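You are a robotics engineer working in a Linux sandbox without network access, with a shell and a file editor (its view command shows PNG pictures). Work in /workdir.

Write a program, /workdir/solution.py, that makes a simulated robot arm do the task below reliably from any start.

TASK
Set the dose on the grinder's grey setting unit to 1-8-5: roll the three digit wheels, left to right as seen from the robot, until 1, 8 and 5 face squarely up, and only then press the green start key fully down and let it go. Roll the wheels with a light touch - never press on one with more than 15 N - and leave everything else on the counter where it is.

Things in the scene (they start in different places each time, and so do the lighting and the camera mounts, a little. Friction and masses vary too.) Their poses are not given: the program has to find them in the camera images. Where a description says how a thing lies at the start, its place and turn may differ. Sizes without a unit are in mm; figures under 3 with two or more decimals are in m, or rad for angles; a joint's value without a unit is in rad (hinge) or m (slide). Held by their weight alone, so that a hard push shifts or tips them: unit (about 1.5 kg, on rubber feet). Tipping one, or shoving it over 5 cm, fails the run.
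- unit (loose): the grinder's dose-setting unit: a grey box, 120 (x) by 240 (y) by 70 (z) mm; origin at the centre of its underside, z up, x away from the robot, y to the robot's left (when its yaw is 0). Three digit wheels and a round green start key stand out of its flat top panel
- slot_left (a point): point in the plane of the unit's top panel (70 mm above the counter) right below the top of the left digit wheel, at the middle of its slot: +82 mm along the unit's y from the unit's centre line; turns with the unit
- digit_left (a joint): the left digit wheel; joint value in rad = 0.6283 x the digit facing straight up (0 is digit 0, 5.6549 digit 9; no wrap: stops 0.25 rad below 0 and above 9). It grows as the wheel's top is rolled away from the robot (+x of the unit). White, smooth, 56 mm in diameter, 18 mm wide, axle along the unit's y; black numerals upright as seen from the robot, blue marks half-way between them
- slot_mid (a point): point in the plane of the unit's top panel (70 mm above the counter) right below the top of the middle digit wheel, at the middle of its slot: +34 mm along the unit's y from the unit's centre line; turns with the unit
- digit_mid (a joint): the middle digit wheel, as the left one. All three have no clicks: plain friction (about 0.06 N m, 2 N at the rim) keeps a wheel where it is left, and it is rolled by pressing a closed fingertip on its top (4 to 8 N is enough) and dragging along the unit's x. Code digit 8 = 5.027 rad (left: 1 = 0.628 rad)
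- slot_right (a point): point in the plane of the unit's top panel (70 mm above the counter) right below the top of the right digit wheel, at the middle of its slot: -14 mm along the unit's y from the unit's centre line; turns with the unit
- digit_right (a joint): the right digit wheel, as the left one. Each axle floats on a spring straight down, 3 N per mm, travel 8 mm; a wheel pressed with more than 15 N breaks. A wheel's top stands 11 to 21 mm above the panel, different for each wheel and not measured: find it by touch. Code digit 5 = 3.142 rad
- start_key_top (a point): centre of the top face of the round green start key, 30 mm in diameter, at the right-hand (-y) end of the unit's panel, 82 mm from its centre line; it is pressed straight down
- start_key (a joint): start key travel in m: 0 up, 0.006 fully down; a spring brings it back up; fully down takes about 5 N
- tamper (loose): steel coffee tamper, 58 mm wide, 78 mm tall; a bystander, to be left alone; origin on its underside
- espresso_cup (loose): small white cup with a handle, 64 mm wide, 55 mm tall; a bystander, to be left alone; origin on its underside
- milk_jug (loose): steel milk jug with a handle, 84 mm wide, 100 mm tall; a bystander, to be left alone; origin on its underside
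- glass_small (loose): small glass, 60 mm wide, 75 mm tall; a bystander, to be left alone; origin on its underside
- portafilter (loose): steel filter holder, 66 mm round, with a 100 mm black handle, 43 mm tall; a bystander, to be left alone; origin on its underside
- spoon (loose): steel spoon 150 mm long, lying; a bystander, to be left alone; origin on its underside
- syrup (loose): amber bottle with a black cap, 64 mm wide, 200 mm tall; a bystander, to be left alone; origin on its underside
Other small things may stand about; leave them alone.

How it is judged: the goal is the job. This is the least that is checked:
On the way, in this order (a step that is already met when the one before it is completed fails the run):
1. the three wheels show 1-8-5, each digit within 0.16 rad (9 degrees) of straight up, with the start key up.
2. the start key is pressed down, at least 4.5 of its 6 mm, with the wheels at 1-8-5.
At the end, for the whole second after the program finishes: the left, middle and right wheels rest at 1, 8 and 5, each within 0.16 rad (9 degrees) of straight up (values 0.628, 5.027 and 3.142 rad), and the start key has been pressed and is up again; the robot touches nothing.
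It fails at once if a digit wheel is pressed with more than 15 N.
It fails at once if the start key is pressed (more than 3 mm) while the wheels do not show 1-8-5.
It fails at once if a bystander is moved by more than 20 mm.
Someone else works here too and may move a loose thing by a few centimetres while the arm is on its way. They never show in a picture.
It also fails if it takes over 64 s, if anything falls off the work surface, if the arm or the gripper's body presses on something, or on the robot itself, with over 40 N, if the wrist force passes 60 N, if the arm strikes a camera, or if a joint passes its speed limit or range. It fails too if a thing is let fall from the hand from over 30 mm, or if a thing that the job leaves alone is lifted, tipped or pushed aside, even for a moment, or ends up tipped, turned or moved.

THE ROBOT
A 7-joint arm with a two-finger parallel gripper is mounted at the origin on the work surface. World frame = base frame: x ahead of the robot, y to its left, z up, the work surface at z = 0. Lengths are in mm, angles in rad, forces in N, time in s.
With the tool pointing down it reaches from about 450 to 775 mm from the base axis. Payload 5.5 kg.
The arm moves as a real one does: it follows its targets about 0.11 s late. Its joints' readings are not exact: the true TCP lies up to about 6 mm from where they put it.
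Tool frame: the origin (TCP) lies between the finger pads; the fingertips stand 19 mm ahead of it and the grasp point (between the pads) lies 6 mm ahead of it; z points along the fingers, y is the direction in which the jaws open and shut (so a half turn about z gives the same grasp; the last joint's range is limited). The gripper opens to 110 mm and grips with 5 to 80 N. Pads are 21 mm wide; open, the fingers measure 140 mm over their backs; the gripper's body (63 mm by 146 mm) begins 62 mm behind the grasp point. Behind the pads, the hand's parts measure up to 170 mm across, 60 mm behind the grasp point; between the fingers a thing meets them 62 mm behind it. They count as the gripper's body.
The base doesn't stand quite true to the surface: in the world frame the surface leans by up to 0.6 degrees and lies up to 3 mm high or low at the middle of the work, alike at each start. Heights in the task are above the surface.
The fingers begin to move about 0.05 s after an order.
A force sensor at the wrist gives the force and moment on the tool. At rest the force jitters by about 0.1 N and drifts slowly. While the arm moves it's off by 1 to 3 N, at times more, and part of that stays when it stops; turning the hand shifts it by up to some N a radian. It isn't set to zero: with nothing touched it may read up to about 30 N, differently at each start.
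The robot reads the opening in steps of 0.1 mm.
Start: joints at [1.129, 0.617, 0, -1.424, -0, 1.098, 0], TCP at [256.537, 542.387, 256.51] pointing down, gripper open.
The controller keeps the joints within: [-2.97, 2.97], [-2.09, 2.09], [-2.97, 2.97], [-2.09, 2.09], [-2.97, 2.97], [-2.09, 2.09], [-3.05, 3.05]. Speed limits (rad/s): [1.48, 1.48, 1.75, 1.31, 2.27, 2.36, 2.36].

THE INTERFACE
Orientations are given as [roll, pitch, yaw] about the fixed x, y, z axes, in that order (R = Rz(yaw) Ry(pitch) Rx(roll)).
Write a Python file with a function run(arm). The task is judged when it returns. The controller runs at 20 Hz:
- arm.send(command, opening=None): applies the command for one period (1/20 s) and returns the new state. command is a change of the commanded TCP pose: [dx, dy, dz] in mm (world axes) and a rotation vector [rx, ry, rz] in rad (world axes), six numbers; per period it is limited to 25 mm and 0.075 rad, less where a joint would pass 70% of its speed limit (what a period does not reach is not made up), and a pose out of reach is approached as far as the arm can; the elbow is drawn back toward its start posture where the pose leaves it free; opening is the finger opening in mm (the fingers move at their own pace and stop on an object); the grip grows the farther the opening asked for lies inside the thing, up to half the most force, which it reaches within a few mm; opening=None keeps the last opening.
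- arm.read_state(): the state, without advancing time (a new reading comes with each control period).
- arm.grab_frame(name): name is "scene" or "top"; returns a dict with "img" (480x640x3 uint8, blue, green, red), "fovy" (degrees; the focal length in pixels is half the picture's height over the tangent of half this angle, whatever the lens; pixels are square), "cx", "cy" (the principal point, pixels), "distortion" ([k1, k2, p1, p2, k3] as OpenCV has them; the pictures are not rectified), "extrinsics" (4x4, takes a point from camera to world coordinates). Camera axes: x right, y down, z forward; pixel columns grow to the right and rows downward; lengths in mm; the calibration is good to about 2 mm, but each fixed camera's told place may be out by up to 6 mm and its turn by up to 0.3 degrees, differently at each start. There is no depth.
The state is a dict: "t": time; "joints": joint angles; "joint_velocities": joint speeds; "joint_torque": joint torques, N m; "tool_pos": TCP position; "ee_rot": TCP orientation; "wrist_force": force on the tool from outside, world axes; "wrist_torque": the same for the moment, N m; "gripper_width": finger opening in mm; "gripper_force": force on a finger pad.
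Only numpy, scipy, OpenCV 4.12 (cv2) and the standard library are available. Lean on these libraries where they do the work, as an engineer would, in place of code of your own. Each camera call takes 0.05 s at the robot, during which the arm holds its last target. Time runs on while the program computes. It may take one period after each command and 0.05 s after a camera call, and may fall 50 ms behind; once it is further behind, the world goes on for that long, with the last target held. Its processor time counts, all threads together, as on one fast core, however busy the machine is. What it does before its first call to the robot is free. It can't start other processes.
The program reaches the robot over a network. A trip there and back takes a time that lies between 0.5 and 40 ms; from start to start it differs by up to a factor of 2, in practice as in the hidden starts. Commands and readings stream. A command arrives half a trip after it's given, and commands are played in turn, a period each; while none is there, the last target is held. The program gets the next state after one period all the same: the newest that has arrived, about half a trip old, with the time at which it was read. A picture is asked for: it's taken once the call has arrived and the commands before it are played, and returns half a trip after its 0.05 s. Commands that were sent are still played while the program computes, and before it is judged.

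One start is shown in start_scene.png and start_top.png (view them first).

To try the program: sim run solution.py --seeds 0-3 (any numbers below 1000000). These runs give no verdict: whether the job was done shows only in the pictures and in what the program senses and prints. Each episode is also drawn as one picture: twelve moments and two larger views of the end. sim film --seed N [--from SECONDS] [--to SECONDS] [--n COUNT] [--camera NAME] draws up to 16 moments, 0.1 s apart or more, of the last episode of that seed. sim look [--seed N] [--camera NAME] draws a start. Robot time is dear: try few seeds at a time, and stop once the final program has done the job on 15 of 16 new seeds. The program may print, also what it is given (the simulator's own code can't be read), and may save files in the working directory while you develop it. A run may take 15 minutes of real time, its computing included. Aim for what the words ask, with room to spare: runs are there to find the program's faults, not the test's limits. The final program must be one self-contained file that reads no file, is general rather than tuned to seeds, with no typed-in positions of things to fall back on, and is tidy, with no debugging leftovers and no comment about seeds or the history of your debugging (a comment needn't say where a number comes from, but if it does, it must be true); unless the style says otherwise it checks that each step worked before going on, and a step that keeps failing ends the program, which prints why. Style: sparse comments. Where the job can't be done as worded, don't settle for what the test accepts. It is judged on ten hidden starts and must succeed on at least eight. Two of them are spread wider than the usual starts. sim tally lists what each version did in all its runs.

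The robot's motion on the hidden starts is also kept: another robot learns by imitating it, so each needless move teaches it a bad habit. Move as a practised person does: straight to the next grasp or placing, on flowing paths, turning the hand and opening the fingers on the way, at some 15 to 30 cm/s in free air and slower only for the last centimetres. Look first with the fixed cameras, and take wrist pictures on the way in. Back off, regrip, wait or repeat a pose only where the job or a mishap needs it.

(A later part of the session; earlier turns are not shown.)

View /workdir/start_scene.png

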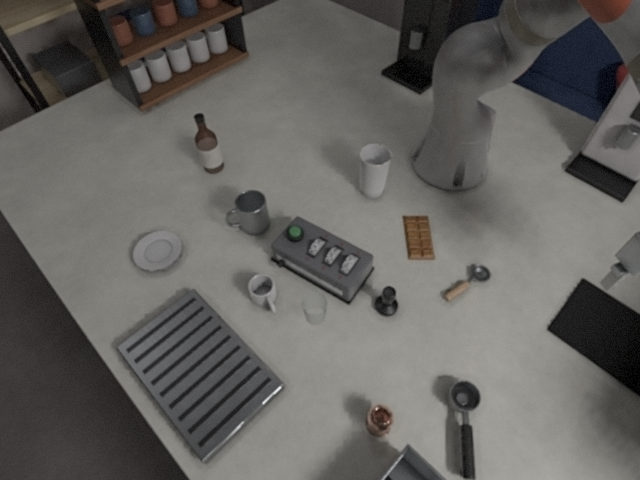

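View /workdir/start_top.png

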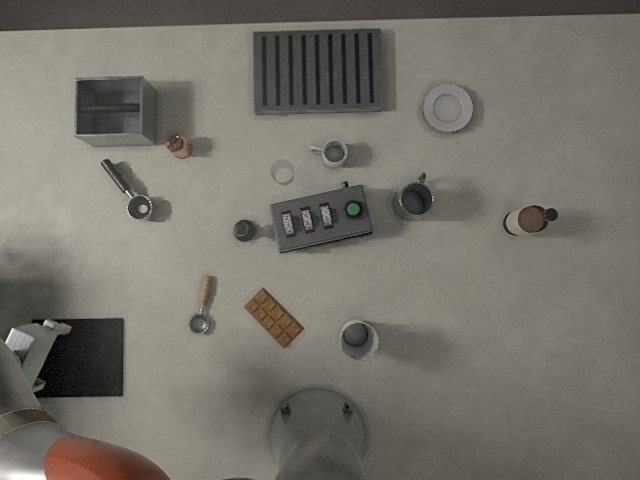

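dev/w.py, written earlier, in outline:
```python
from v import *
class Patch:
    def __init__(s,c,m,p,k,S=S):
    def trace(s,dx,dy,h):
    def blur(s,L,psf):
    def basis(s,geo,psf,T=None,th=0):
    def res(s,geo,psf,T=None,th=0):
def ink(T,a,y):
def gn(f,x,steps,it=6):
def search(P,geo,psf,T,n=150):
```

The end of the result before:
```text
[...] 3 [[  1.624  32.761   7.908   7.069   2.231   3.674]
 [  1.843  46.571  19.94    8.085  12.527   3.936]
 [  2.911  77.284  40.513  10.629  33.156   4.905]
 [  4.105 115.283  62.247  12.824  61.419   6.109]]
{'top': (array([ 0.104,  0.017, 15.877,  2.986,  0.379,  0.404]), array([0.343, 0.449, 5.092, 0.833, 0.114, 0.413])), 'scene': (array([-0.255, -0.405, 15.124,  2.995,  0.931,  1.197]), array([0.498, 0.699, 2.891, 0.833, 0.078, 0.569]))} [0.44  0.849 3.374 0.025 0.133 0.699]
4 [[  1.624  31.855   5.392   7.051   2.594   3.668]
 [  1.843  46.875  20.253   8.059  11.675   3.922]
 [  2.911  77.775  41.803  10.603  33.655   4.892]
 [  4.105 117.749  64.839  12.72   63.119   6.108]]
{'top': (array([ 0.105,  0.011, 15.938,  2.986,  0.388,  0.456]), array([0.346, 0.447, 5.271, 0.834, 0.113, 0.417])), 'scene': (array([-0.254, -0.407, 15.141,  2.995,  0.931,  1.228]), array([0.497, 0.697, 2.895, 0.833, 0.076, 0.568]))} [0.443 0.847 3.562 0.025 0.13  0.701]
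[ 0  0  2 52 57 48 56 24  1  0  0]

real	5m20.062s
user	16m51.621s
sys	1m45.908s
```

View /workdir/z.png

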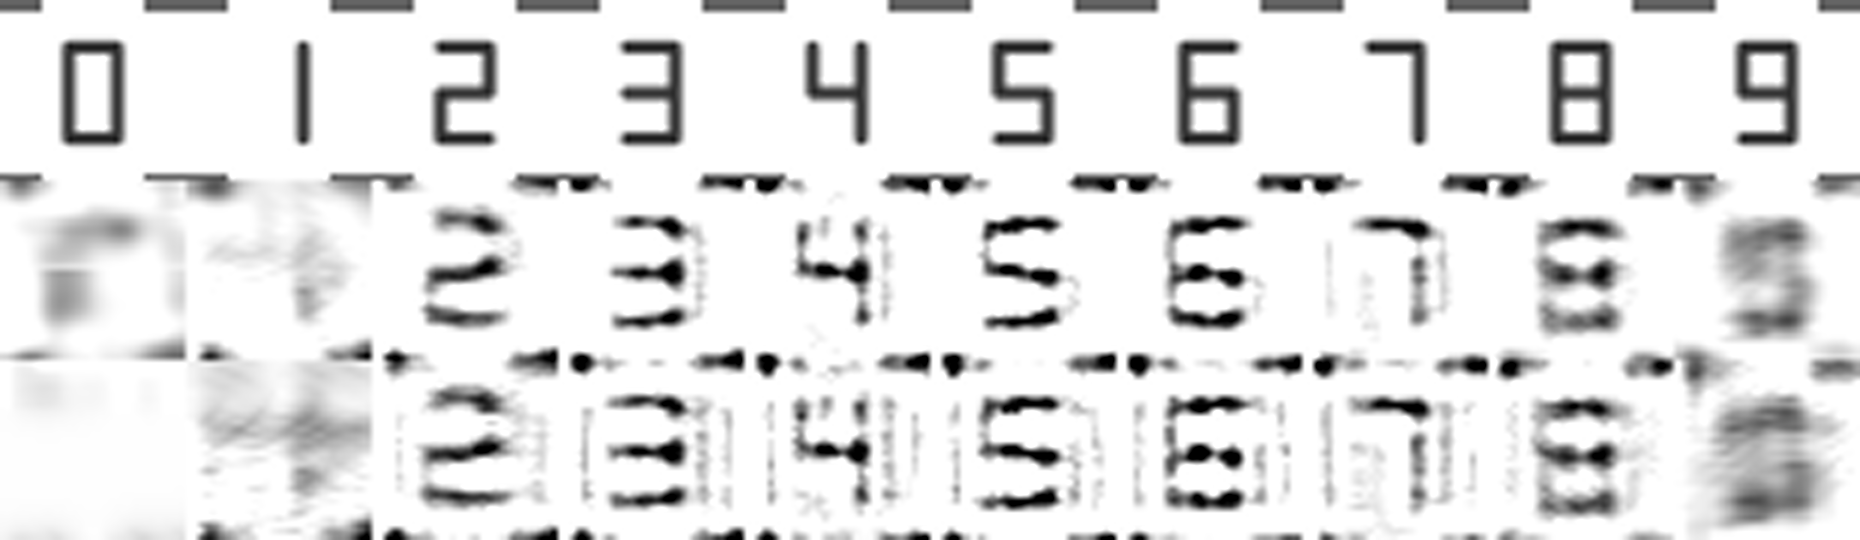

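```bash
cd /workdir; (cat dev/v.py; cat <<'E'
def run(arm):
    log=[];frames=[]
    def look(tag):
        fr={n:arm.grab_frame(n) for n in('top','scene')};frames.append((tag,arm.read_state(),fr));return fr
    fr=look('start');ps=[locate(Cam(f),f['img'].astype(np.float32))[0] for f in fr.values()];print(ps);p=np.mean(ps,0)
    s=arm.read_state();cmd=np.array(s['tool_pos']);R0=Rot.from_euler('xyz',s['ee_rot']);U=Rz(p[3])
    def step(q,rv=(0,0,0),tag=''):
        nonlocal cmd
        s=arm.send([*(q-cmd),*rv],opening=0);cmd=q.copy();log.append((tag,cmd,s));return s
    def go(q,T,rv=np.zeros(3),tag='go'):
        a=cmd.copy();n=int(T*20);u=np.arange(n+1)/n;u=u**3*(10-15*u+6*u*u)
        for i in range(n):step(a+(q-a)*u[i+1],rv*(u[i+1]-u[i]),tag)
    W=lambda x,y,z:p[:3]+U@[x,y,z+19]
    R1=Rot.from_euler('xyz',[np.pi,0,p[3]-np.pi/2])
    go(W(0,82,90),3,(R1*R0.inv()).as_rotvec());look('mid');go(W(0,82,32),.8);go(cmd,.3);look('hover')
    def touch():
        go(cmd,.3,tag='tare');f0=np.mean([l[2]['wrist_force'] for l in log[-3:]],0)
        for i in range(80):
            s=step(cmd-[0,0,.6],tag='down')
            if s['wrist_force'][2]-f0[2]>2:break
        return f0,s
    f0,s=touch()
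    def drag(n,v):
        nonlocal s
        for i in range(n):
            f=s['wrist_force'][2]-f0[2];s=step(cmd+U@[v,0,np.clip((f-6)*.08,-.6,.6)],tag='drag')
            if cmd[2]<z0-6:break
    z0=cmd[2];drag(12,0);z0=cmd[2];look('touch');drag(50,-.6);look('end');drag(10,.6);drag(90,.6);look('end2')
    go(cmd+[0,0,16],.5);go(W(0,34,32),.8);go(cmd,.3);look('next');go(W(0,-82,32),1);go(cmd,.3);look('key')
    pickle.dump((p,log,frames),open('/workdir/data/e1.pkl','wb'))
E
) > dev/e1.py; sim run dev/e1.py --seeds 0
```

```text
seed 0: ran (19.96 s)
  peaks (forces smoothed over 0.04 s; joint_speed as a share of its limit): {'wrist_N': 12.06, 'joint_speed': 0.44}
  printed:
    [array([ 5.29619514e+02, -1.70330131e+01,  6.99999874e+01, -3.92271963e-01]), array([ 5.18478891e+02, -1.91558939e+01,  6.99999705e+01, -3.92615658e-01])]
seed 0 drawn, picture: /workdir/pics/film_5_0.png
1 run
```

View /workdir/pics/film_5_0.png

```bash
cd /workdir; cat > dev/s1.py <<'E'
import sys;sys.path.insert(0,'dev')
from w import *
p,log,frames=pickle.load(open('data/e1.pkl','rb'));U=Rz(p[3])
t=[l for l in log if l[0]=='tare'];f0=np.mean([l[2]['wrist_force'] for l in t[-3:]],0);m0=np.mean([l[2]['wrist_torque'] for l in t[-3:]],0)
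for i,(tag,c,s) in enumerate(log):
    if i>60 and(i%3==0 or tag=='down') or i%6==0:print(tag,round(s['t'],2),((c-p[:3])@U-[0,0,19]).round(2),((s['tool_pos']-p[:3])@U-[0,0,19]).round(2),((s['wrist_force']-f0)@U).round(1),((s['wrist_torque']-m0)@U).round(3),s['gripper_width'])
T=[]
for tag,s,fr in frames:
    c=Cam(fr['scene']);u,v=c.proj(p[:3]+[0,0,30]).astype(int);T.append(cv2.resize(fr['scene']['img'][v-60:v+50,u-60:u+60],None,fx=4,fy=4,interpolation=cv2.INTER_CUBIC))
cv2.imwrite('z.png',np.vstack([np.hstack(T[:4]),np.hstack(T[4:]),np.hstack([cv2.resize(f[2]['top']['img'],(480,360)) for f in (frames[1],frames[3],frames[6],frames[7])])]))
E
python3 dev/s1.py; python3 -c "import matplotlib"
```

View /workdir/z.png

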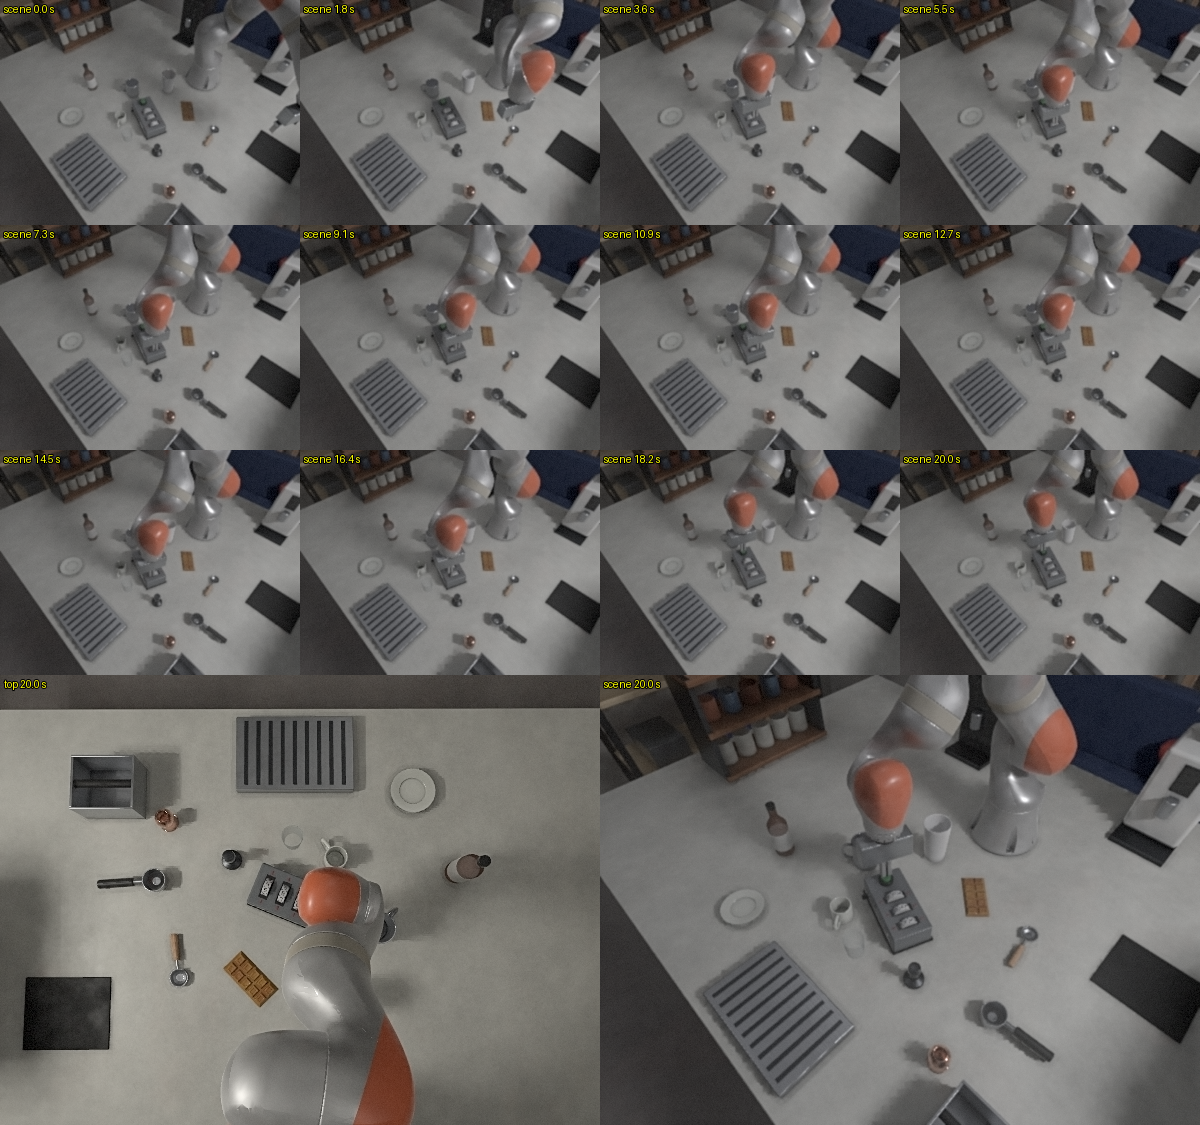

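```text
go 0.17 [-461.51  415.54  167.5 ] [-461.53  415.56  167.51] [0.1 0.1 0.1] [-0.004 -0.018 -0.01 ] 110.50200000000001
go 0.47 [-455.43  411.14  166.48] [-459.47  414.04  167.15] [-0.1  0.2 -0.4] [0.008 0.015 0.003] 11.969999999999999
go 0.78 [-428.52  391.7   161.96] [-442.01  401.46  164.21] [-1.5  0.3  0.7] [0.026 0.037 0.002] 0.504
go 1.07 [-375.77  353.57  153.1 ] [-399.49  370.93  157.11] [-1.2  1.3  0.3] [ 0.017  0.046 -0.014] 0.504
go 1.38 [-301.56  299.94  140.64] [-332.95  323.07  145.96] [-0.9  1.6 -0.9] [0.009 0.018 0.007] 0.504
go 1.68 [-216.35  238.36  126.33] [-250.8   263.87  132.18] [-0.1 -0.5  0. ] [-0.002 -0.001  0.002] 0.504
go 1.98 [-133.41  178.42  112.4 ] [-165.65  202.27  117.88] [ 0.6 -1.  -0. ] [-0.021 -0.021  0.004] 0.504
go 2.27 [-65.42 129.28 100.99] [-90.6  147.81 105.27] [1.  0.7 0.3] [-0.031 -0.024  0.001] 0.504
go 2.58 [-21.19  97.32  93.56] [-36.27 108.37  96.17] [ 0.4 -0.7  0. ] [-0.039 -0.039  0.005] 0.504
go 2.88 [-2.35 83.7  90.39] [-7.6  87.48 91.27] [ 0.8 -0.6 -0.3] [-0.028 -0.037 -0.009] 0.504
go 3.31 [-0.   82.   89.87] [-0.   81.99 90.01] [ 0.1  0.  -0.3] [-0.012 -0.002  0.004] 0.504
go 3.46 [-0. 82. 84.] [ 0.07 82.03 89.05] [-0.2  0.2  1. ] [-0.018  0.008  0.002] 0.504
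go 3.61 [-0.   82.   67.73] [ 0.13 82.05 80.83] [-0.3  0.2 -0. ] [-0.008  0.002  0.013] 0.504
go 3.76 [ 0.   82.   47.96] [ 0.09 82.05 63.63] [0.4 0.  0.6] [ 0.002 -0.004  0.004] 0.504
go 3.91 [ 0.   82.   34.83] [-0.   81.99 45.18] [ 0.5  0.5 -1.2] [-0.004  0.002  0.   ] 0.504
go 4.06 [ 0. 82. 32.] [-0.1  81.97 34.34] [ 0.1  0.  -0.5] [ 0.006  0.001 -0.002] 0.504
go 4.21 [ 0. 82. 32.] [-0.04 81.98 32.11] [ 0.1 -0.  -0.2] [ 0.003 -0.01   0.002] 0.504
go 4.36 [ 0. 82. 32.] [ 0.   82.01 32.  ] [ 0.1  0.3 -0. ] [-0.001  0.002  0.013] 0.504
tare 4.63 [ 0. 82. 32.] [ 0.   82.01 32.  ] [0.1 0.3 0. ] [-0.001 -0.006  0.001] 0.504
tare 4.78 [ 0. 82. 32.] [-0.   82.   32.01] [-0.   0.1 -0.3] [-0.001  0.004 -0.008] 0.504
down 4.83 [ 0.  82.  31.4] [-0.   82.01 32.  ] [-0.  -0.   0.1] [ 0.008 -0.003  0.002] 0.504
down 4.88 [ 0.  82.  30.8] [ 0.01 82.01 31.89] [0.  0.1 0.3] [-0.005  0.001  0.   ] 0.504
down 4.93 [ 0.  82.  30.2] [ 0.03 82.   31.53] [0.1 0.5 0.1] [0.    0.006 0.003] 0.504
down 4.98 [ 0.  82.  29.6] [ 0.02 82.02 31.03] [ 0.2  0.3 -0.1] [ 0.001 -0.004  0.005] 0.504
down 5.03 [ 0. 82. 29.] [-0.   82.02 30.44] [ 0.1 -0.  -0.1] [-0.008 -0.003 -0.001] 0.504
down 5.08 [ 0.  82.  28.4] [ 0.01 82.01 29.86] [ 0.1 -0.  -0.2] [-0.01   0.006 -0.001] 0.504
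down 5.13 [ 0.  82.  27.8] [ 0.   82.02 29.26] [-0.3 -0.3 -0.2] [-0.014 -0.002  0.002] 0.504
down 5.18 [ 0.  82.  27.2] [ 0.02 82.   28.66] [ 0.1 -0.2 -0.2] [-0.005  0.003  0.   ] 0.504
down 5.23 [ 0.  82.  26.6] [ 0.01 82.01 28.06] [ 0.2 -0.2  0.3] [-0.008  0.016  0.009] 0.504
down 5.28 [ 0. 82. 26.] [ 0.   82.01 27.46] [ 0.3 -0.  -0.1] [-0.003  0.004  0.004] 0.504
down 5.33 [ 0.  82.  25.4] [ 0.01 81.99 26.85] [ 0.  -0.1  0.1] [0.004 0.008 0.01 ] 0.504
down 5.38 [ 0.  82.  24.8] [ 0.01 82.02 26.27] [0.1 0.3 0.1] [-0.006  0.006  0.005] 0.504
down 5.43 [ 0.  82.  24.2] [ 0.01 82.   25.67] [-0.1  0.1 -0.1] [-0.01   0.007  0.004] 0.504
down 5.48 [ 0.  82.  23.6] [-0.01 82.01 25.05] [ 0.  -0.1  0.1] [-0.002  0.    -0.004] 0.504
down 5.53 [ 0. 82. 23.] [ 0.01 82.01 24.46] [ 0.2 -0.1 -0.1] [-0.013 -0.     0.003] 0.504
down 5.58 [ 0.  82.  22.4] [ 0.01 81.99 23.86] [-0.  -0.   0.1] [-0.006  0.     0.008] 0.504
down 5.63 [ 0.  82.  21.8] [-0.01 82.02 23.26] [-0.3  0.   0. ] [-0.001  0.006 -0.   ] 0.504
down 5.68 [ 0.  82.  21.2] [ 0.01 82.   22.67] [0.2 0.2 0.4] [-0.008  0.006 -0.001] 0.504
down 5.73 [ 0.  82.  20.6] [ 0.   82.   22.06] [ 0.4 -0.   0.6] [-0.009  0.004  0.005] 0.504
down 5.78 [ 0. 82. 20.] [ 0.   82.   21.46] [ 0.2 -0.2  0.1] [-0.009  0.013  0.004] 0.504
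down 5.83 [ 0.  82.  19.4] [ 0.   82.   20.85] [ 0.1  0.  -0.3] [-0.003  0.004 -0.007] 0.504
down 5.88 [ 0.  82.  18.8] [ 0.01 82.01 20.26] [ 0.2 -0.1  0.3] [-0.    -0.006  0.001] 0.504
down 5.93 [ 0.  82.  18.2] [ 0.01 82.01 19.67] [0.2 0.5 0.1] [-0.002  0.007  0.001] 0.504
down 5.98 [ 0.  82.  17.6] [-0.01 82.   19.05] [-0.   0.1  0.2] [-0.006 -0.004  0.006] 0.504
down 6.03 [ 0. 82. 17.] [-0.   82.   18.46] [0.1 0.2 0. ] [0.003 0.012 0.014] 0.504
down 6.08 [ 0.  82.  16.4] [ 0.02 82.   17.86] [-0.1  0.4 -0.2] [0.01  0.004 0.001] 0.504
down 6.13 [ 0.  82.  15.8] [-0.   82.   17.26] [-0.2 -0.  -0.1] [ 0.002  0.009 -0.003] 0.504
down 6.18 [ 0.  82.  15.2] [ 0.02 81.99 16.66] [-0.1 -0.   0.2] [-0.012  0.009 -0.002] 0.504
down 6.23 [ 0.  82.  14.6] [ 0.02 82.   16.07] [-0.1 -0.2  0.1] [-0.003  0.006 -0.002] 0.504
down 6.28 [ 0. 82. 14.] [-0.   82.   15.45] [-0.5 -0.2 -0.1] [-0.003  0.001 -0.002] 0.504
down 6.33 [ 0.  82.  13.4] [ 0.01 82.01 14.86] [-0.  -0.1  0.1] [-0.001 -0.     0.01 ] 0.504
down 6.38 [ 0.  82.  12.8] [-0.   82.02 14.26] [0.  0.1 0. ] [ 0.003  0.001 -0.001] 0.504
down 6.43 [ 0.  82.  12.2] [ 0.01 82.01 13.65] [-0.2 -0.1  0. ] [-0.004 -0.003  0.001] 0.504
down 6.48 [ 0.  82.  11.6] [ 0.   82.01 13.05] [-0.2 -0.1  0. ] [-0.002  0.005 -0.   ] 0.504
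down 6.53 [ 0. 82. 11.] [ 0.   81.99 12.45] [-0.1 -0.3  0.3] [-0.007 -0.009  0.007] 0.504
down 6.58 [ 0.  82.  10.4] [ 0.02 82.01 11.86] [-0.  -0.   0.1] [0.007 0.018 0.006] 0.504
down 6.63 [ 0.  82.   9.8] [-0.   82.02 11.25] [-0.2  0.1  0.1] [-0.007  0.012 -0.004] 0.504
down 6.68 [ 0.  82.   9.2] [ 0.01 82.02 10.66] [0.5 0.2 0.1] [-0.008  0.008  0.003] 0.504
down 6.73 [ 0.  82.   8.6] [-0.01 82.01 10.05] [ 0.1 -0.   0.2] [ 0.     0.009 -0.   ] 0.504
down 6.78 [ 0. 82.  8.] [ 0.   82.02  9.46] [-0.3  0.  -0. ] [-0.006  0.02   0.002] 0.504
down 6.83 [ 0.  82.   7.4] [ 0.   82.01  8.86] [-0.3  0.   0.2] [-0.011 -0.001 -0.006] 0.504
down 6.88 [ 0.  82.   6.8] [ 0.01 82.    8.26] [-0.1  0.1  0.2] [-0.001  0.007  0.006] 0.504
down 6.93 [ 0.  82.   6.2] [-0.01 82.01  7.65] [-0.1  0.1  0.9] [-0.01   0.009  0.012] 0.504
down 6.98 [ 0.  82.   5.6] [ 0.02 82.01  7.08] [-0.4 -0.1  2.2] [-0.058  0.055 -0.006] 0.504
drag 7.03 [ 0.  82.   5.3] [ 0.02 82.02  6.5 ] [-0.2 -0.7  3.5] [-0.1    0.11  -0.013] 0.504
drag 7.18 [ 0. 82.  5.] [ 0.05 82.03  5.4 ] [-1.5 -0.6  6.8] [-0.179  0.221 -0.004] 0.504
drag 7.33 [ 0.   82.    5.24] [ 0.06 82.03  5.25] [-1.5 -0.6  6.9] [-0.189  0.279 -0.005] 0.504
drag 7.48 [ 0.   82.    5.46] [ 0.04 82.03  5.44] [-1.3 -0.5  6.5] [-0.21   0.284 -0.012] 0.504
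drag 7.77 [-0.6  82.    5.54] [ 0.05 81.98  5.66] [-1.  -0.8  5.9] [-0.218  0.248 -0.005] 0.504
drag 7.92 [-2.4  82.    5.51] [-0.69 82.05  5.75] [ 2.  -0.1  5.9] [-0.194 -0.461  0.01 ] 0.504
drag 8.07 [-4.2  82.    5.44] [-2.38 82.07  5.74] [ 2.1 -0.2  5.8] [-0.123 -0.459  0.01 ] 0.504
drag 8.22 [-6.   82.    5.41] [-4.21 82.09  5.68] [ 2.  -0.5  6.1] [-0.121 -0.462  0.007] 0.504
drag 8.37 [-7.8  82.    5.42] [-6.   82.07  5.66] [ 2.3 -0.8  5.8] [-0.137 -0.477  0.009] 0.504
drag 8.52 [-9.6 82.   5.4] [-7.78 82.07  5.65] [ 2.  -0.4  5.8] [-0.127 -0.483  0.004] 0.504
drag 8.67 [-11.4   82.     5.35] [-9.58 82.07  5.64] [ 2.3 -0.9  5.7] [-0.133 -0.496  0.003] 0.504
drag 8.82 [-13.2   82.     5.33] [-11.38  82.09   5.59] [ 2.  -0.4  5.5] [-0.13  -0.503 -0.002] 0.504
drag 8.97 [-15.    82.     5.29] [-13.2   82.08   5.54] [ 2.1 -1.   6.4] [-0.15  -0.514  0.006] 0.504
drag 9.12 [-16.8   82.     5.34] [-15.    82.08   5.54] [ 1.9 -0.8  5.8] [-0.113 -0.467 -0.006] 0.504
drag 9.27 [-18.6   82.     5.27] [-16.83  82.07   5.54] [ 2.  -0.2  5.6] [-0.086 -0.406 -0.001] 0.504
drag 9.42 [-20.4   82.     5.08] [-18.66  82.07   5.45] [ 1.5 -0.3  5. ] [-0.077 -0.357 -0.004] 0.504
drag 9.57 [-22.2   82.     4.79] [-20.51  82.07   5.22] [ 1.4 -0.3  4.7] [-0.067 -0.305  0.009] 0.504
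drag 9.72 [-24.    82.     4.44] [-22.33  82.07   4.89] [ 1.  -0.5  3.9] [-0.068 -0.264 -0.005] 0.504
drag 9.87 [-25.8   82.     3.92] [-24.13  82.06   4.48] [ 1.  -0.4  3.3] [-0.071 -0.263 -0.003] 0.504
drag 10.02 [-27.6   82.     3.22] [-25.96  82.05   3.91] [ 0.7 -0.3  2.9] [-0.075 -0.253 -0.014] 0.504
drag 10.17 [-29.4   82.     2.48] [-27.78  82.04   3.19] [0.5 0.2 2.6] [-0.021 -0.216  0.01 ] 0.504
drag 10.45 [-28.8   82.     1.58] [-29.76  81.99   2.22] [-0.3  0.1  2. ] [-0.019  0.002  0.001] 0.504
drag 10.6 [-27.    82.     0.86] [-28.77  81.98   1.39] [-5.5 -0.   5.5] [-0.064  1.097 -0.005] 0.504
drag 10.75 [-25.2   82.     1.05] [-27.05  82.03   0.94] [-7.4 -0.6  9. ] [-0.104  1.306 -0.006] 0.504
drag 10.9 [-23.4   82.     1.84] [-25.19  82.03   1.33] [-6.6 -0.4 10.2] [-0.14   1.22  -0.015] 0.504
drag 11.05 [-21.6   82.     2.77] [-23.36  82.08   2.16] [-6.  -0.2  9.9] [-0.115  1.126 -0.022] 0.504
drag 11.2 [-19.8   82.     3.61] [-21.46  82.06   3.08] [-5.5 -0.3  9. ] [-0.12   0.929 -0.015] 0.504
drag 11.35 [-18.    82.     4.32] [-19.6   82.05   3.88] [-4.5 -0.5  8.4] [-0.115  0.754 -0.014] 0.504
drag 11.5 [-16.2   82.     4.83] [-17.73  82.07   4.58] [-3.7 -0.3  7.1] [-0.117  0.608 -0.007] 0.504
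drag 11.65 [-14.4   82.     5.14] [-15.92  82.05   5.01] [-3.  -0.2  7.5] [-0.107  0.501 -0.008] 0.504
drag 11.8 [-12.6   82.     5.41] [-14.1   82.06   5.33] [-2.4 -0.2  6.7] [-0.109  0.425 -0.003] 0.504
drag 11.95 [-10.8   82.     5.53] [-12.29  82.06   5.57] [-1.8 -0.4  5.7] [-0.11   0.392 -0.012] 0.504
drag 12.1 [-9.   82.    5.47] [-10.49  82.04   5.64] [-2.3 -0.5  5.7] [-0.11   0.403 -0.005] 0.504
drag 12.25 [-7.2  82.    5.47] [-8.68 82.05  5.59] [-2.3  0.   6.1] [-0.111  0.404 -0.012] 0.504
drag 12.4 [-5.4  82.    5.47] [-6.88 82.05  5.6 ] [-2.8 -0.3  6.2] [-0.117  0.42  -0.008] 0.504
drag 12.55 [-3.6  82.    5.52] [-5.1  82.05  5.59] [-2.3 -0.1  6.3] [-0.104  0.417 -0.001] 0.504
drag 12.7 [-1.8  82.    5.58] [-3.3  82.05  5.66] [-2.2 -0.3  5.9] [-0.099  0.438  0.003] 0.504
drag 12.85 [ 0.   82.    5.59] [-1.51 82.04  5.69] [-2.5 -0.3  5.9] [-0.092  0.442 -0.011] 0.504
drag 13.0 [ 1.8  82.    5.56] [ 0.31 82.05  5.7 ] [-2.1 -0.4  5.8] [-0.087  0.456 -0.   ] 0.504
drag 13.15 [ 3.6 82.   5.5] [ 2.11 82.05  5.67] [-1.9 -0.2  5.9] [-0.08   0.477 -0.01 ] 0.504
drag 13.3 [ 5.4  82.    5.51] [ 3.91 82.07  5.64] [-2.1 -0.4  5.5] [-0.09   0.491 -0.003] 0.504
drag 13.45 [ 7.2 82.   5.5] [ 5.7  82.05  5.61] [-2.8  0.   6.5] [-0.082  0.501  0.002] 0.504
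drag 13.6 [ 9.   82.    5.53] [ 7.5  82.06  5.65] [-2.5 -0.3  5.9] [-0.075  0.499 -0.002] 0.504
drag 13.75 [10.8 82.   5.5] [ 9.28 82.06  5.65] [-2.5 -0.1  6.1] [-0.076  0.496  0.   ] 0.504
drag 13.9 [12.6  82.    5.53] [11.11 82.06  5.65] [-2.5 -0.3  6.2] [-0.062  0.535 -0.006] 0.504
drag 14.05 [14.4  82.    5.58] [12.92 82.07  5.7 ] [-2.7  0.1  5.9] [-0.04   0.503  0.001] 0.504
drag 14.2 [16.2  82.    5.58] [14.72 82.06  5.71] [-1.9  0.2  5.5] [-0.026  0.448  0.006] 0.504
drag 14.35 [18.   82.    5.46] [16.54 82.05  5.67] [-1.6 -0.   5.2] [-0.015  0.405 -0.003] 0.504
drag 14.5 [19.8 82.   5.2] [18.35 82.07  5.53] [-1.5  0.3  4.9] [-0.015  0.35  -0.005] 0.504
drag 14.65 [21.6  82.    4.88] [20.15 82.07  5.25] [-1.3 -0.1  4.3] [-0.013  0.308  0.   ] 0.504
drag 14.8 [23.4  82.    4.45] [21.95 82.07  4.89] [-1.2 -0.   3.9] [0.006 0.276 0.   ] 0.504
drag 14.95 [25.2  82.    3.91] [23.75 82.04  4.45] [-1.2 -0.   3.2] [-0.005  0.269 -0.004] 0.504
drag 15.1 [27.   82.    3.25] [25.54 82.05  3.85] [-1.2  0.5  3.3] [0.001 0.263 0.004] 0.504
drag 15.25 [28.8  82.    2.51] [27.34 82.06  3.18] [-0.8  0.3  2.7] [-0.014  0.177 -0.002] 0.504
go 15.53 [30.   82.    2.07] [29.93 82.02  2.  ] [-0.3 -0.1  1.2] [-0.005  0.053 -0.003] 0.504
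go 15.68 [30.   82.    7.01] [29.96 82.01  2.88] [ 0.5  0.3 -0.8] [-0.003  0.007  0.002] 0.504
go 15.83 [30.   82.   15.33] [29.95 81.98  8.89] [ 0.1  0.5 -0.1] [-0.014  0.01   0.01 ] 0.504
go 15.98 [30.   82.   17.94] [30.05 82.05 15.94] [0.1 0.3 0.6] [ 0.001  0.007 -0.004] 0.504
go 16.13 [28.54 79.66 18.62] [29.9  81.86 17.9 ] [ 0.2  0.3 -0.1] [ 0.026 -0.013 -0.005] 0.504
go 16.28 [21.74 68.79 21.81] [27.21 77.65 19.21] [ 0.6  0.7 -0.7] [ 0.065 -0.033 -0.003] 0.504
go 16.43 [11.52 52.43 26.6 ] [19.65 65.44 22.79] [ 0. -1.  0.] [ 0.024 -0.017  0.003] 0.504
go 16.58 [ 3.11 38.97 30.54] [ 9.81 49.56 27.46] [-0.6 -0.4 -0.2] [-0.035  0.016  0.006] 0.504
go 16.73 [ 0.07 34.11 31.97] [ 2.56 37.94 30.86] [-0.7 -0.1  0.4] [-0.053  0.03   0.005] 0.504
go 16.88 [ 0. 34. 32.] [ 0.28 34.33 31.97] [ 0.3 -0.2  0.2] [-0.032  0.011 -0.001] 0.504
go 17.03 [ 0. 34. 32.] [ 0.02 34.04 32.01] [ 0.2 -0.   0.1] [-0.002  0.009  0.003] 0.504
go 17.32 [ 0.   33.01 32.  ] [ 0.01 33.98 32.01] [ 0.4  0.1 -0.1] [-0.004 -0.007 -0.001] 0.504
go 17.47 [ 0.   21.99 32.  ] [-0.03 31.24 32.  ] [ 0.3  1.1 -0.2] [ 0.063 -0.007 -0.   ] 0.504
go 17.62 [ 0.   -2.82 32.  ] [ 0.01 17.25 32.  ] [ 0.1  2.4 -0.3] [0.07  0.016 0.001] 0.504
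go 17.77 [  0.  -34.8  32. ] [ 0.12 -9.24 32.02] [-0.5  0.5 -0.5] [ 0.029  0.006 -0.006] 0.504
go 17.92 [  0.   -63.08  32.  ] [  0.18 -40.64  32.01] [-0.1  0.7 -0.1] [-0.03   0.012 -0.001] 0.504
go 18.07 [  0.   -78.91  32.  ] [  0.1  -66.42  32.01] [-0.5 -0.5  0.3] [-0.083  0.001 -0.001] 0.504
go 18.22 [ -0. -82.  32.] [  0.1  -79.43  32.04] [-0.1 -1.8 -0.1] [-0.079  0.01   0.01 ] 0.504
go 18.37 [ -0. -82.  32.] [  0.01 -81.87  32.01] [ 0.1 -0.3 -0. ] [-0.013 -0.004 -0.004] 0.504
go 18.52 [ -0. -82.  32.] [ -0.   -82.01  32.  ] [ 0.2 -0.   0.1] [-0.003  0.008 -0.002] 0.504
Traceback (most recent call last):
  File "<string>", line 1, in <module>
    import matplotlib
ModuleNotFoundError: No module named 'matplotlib'
```

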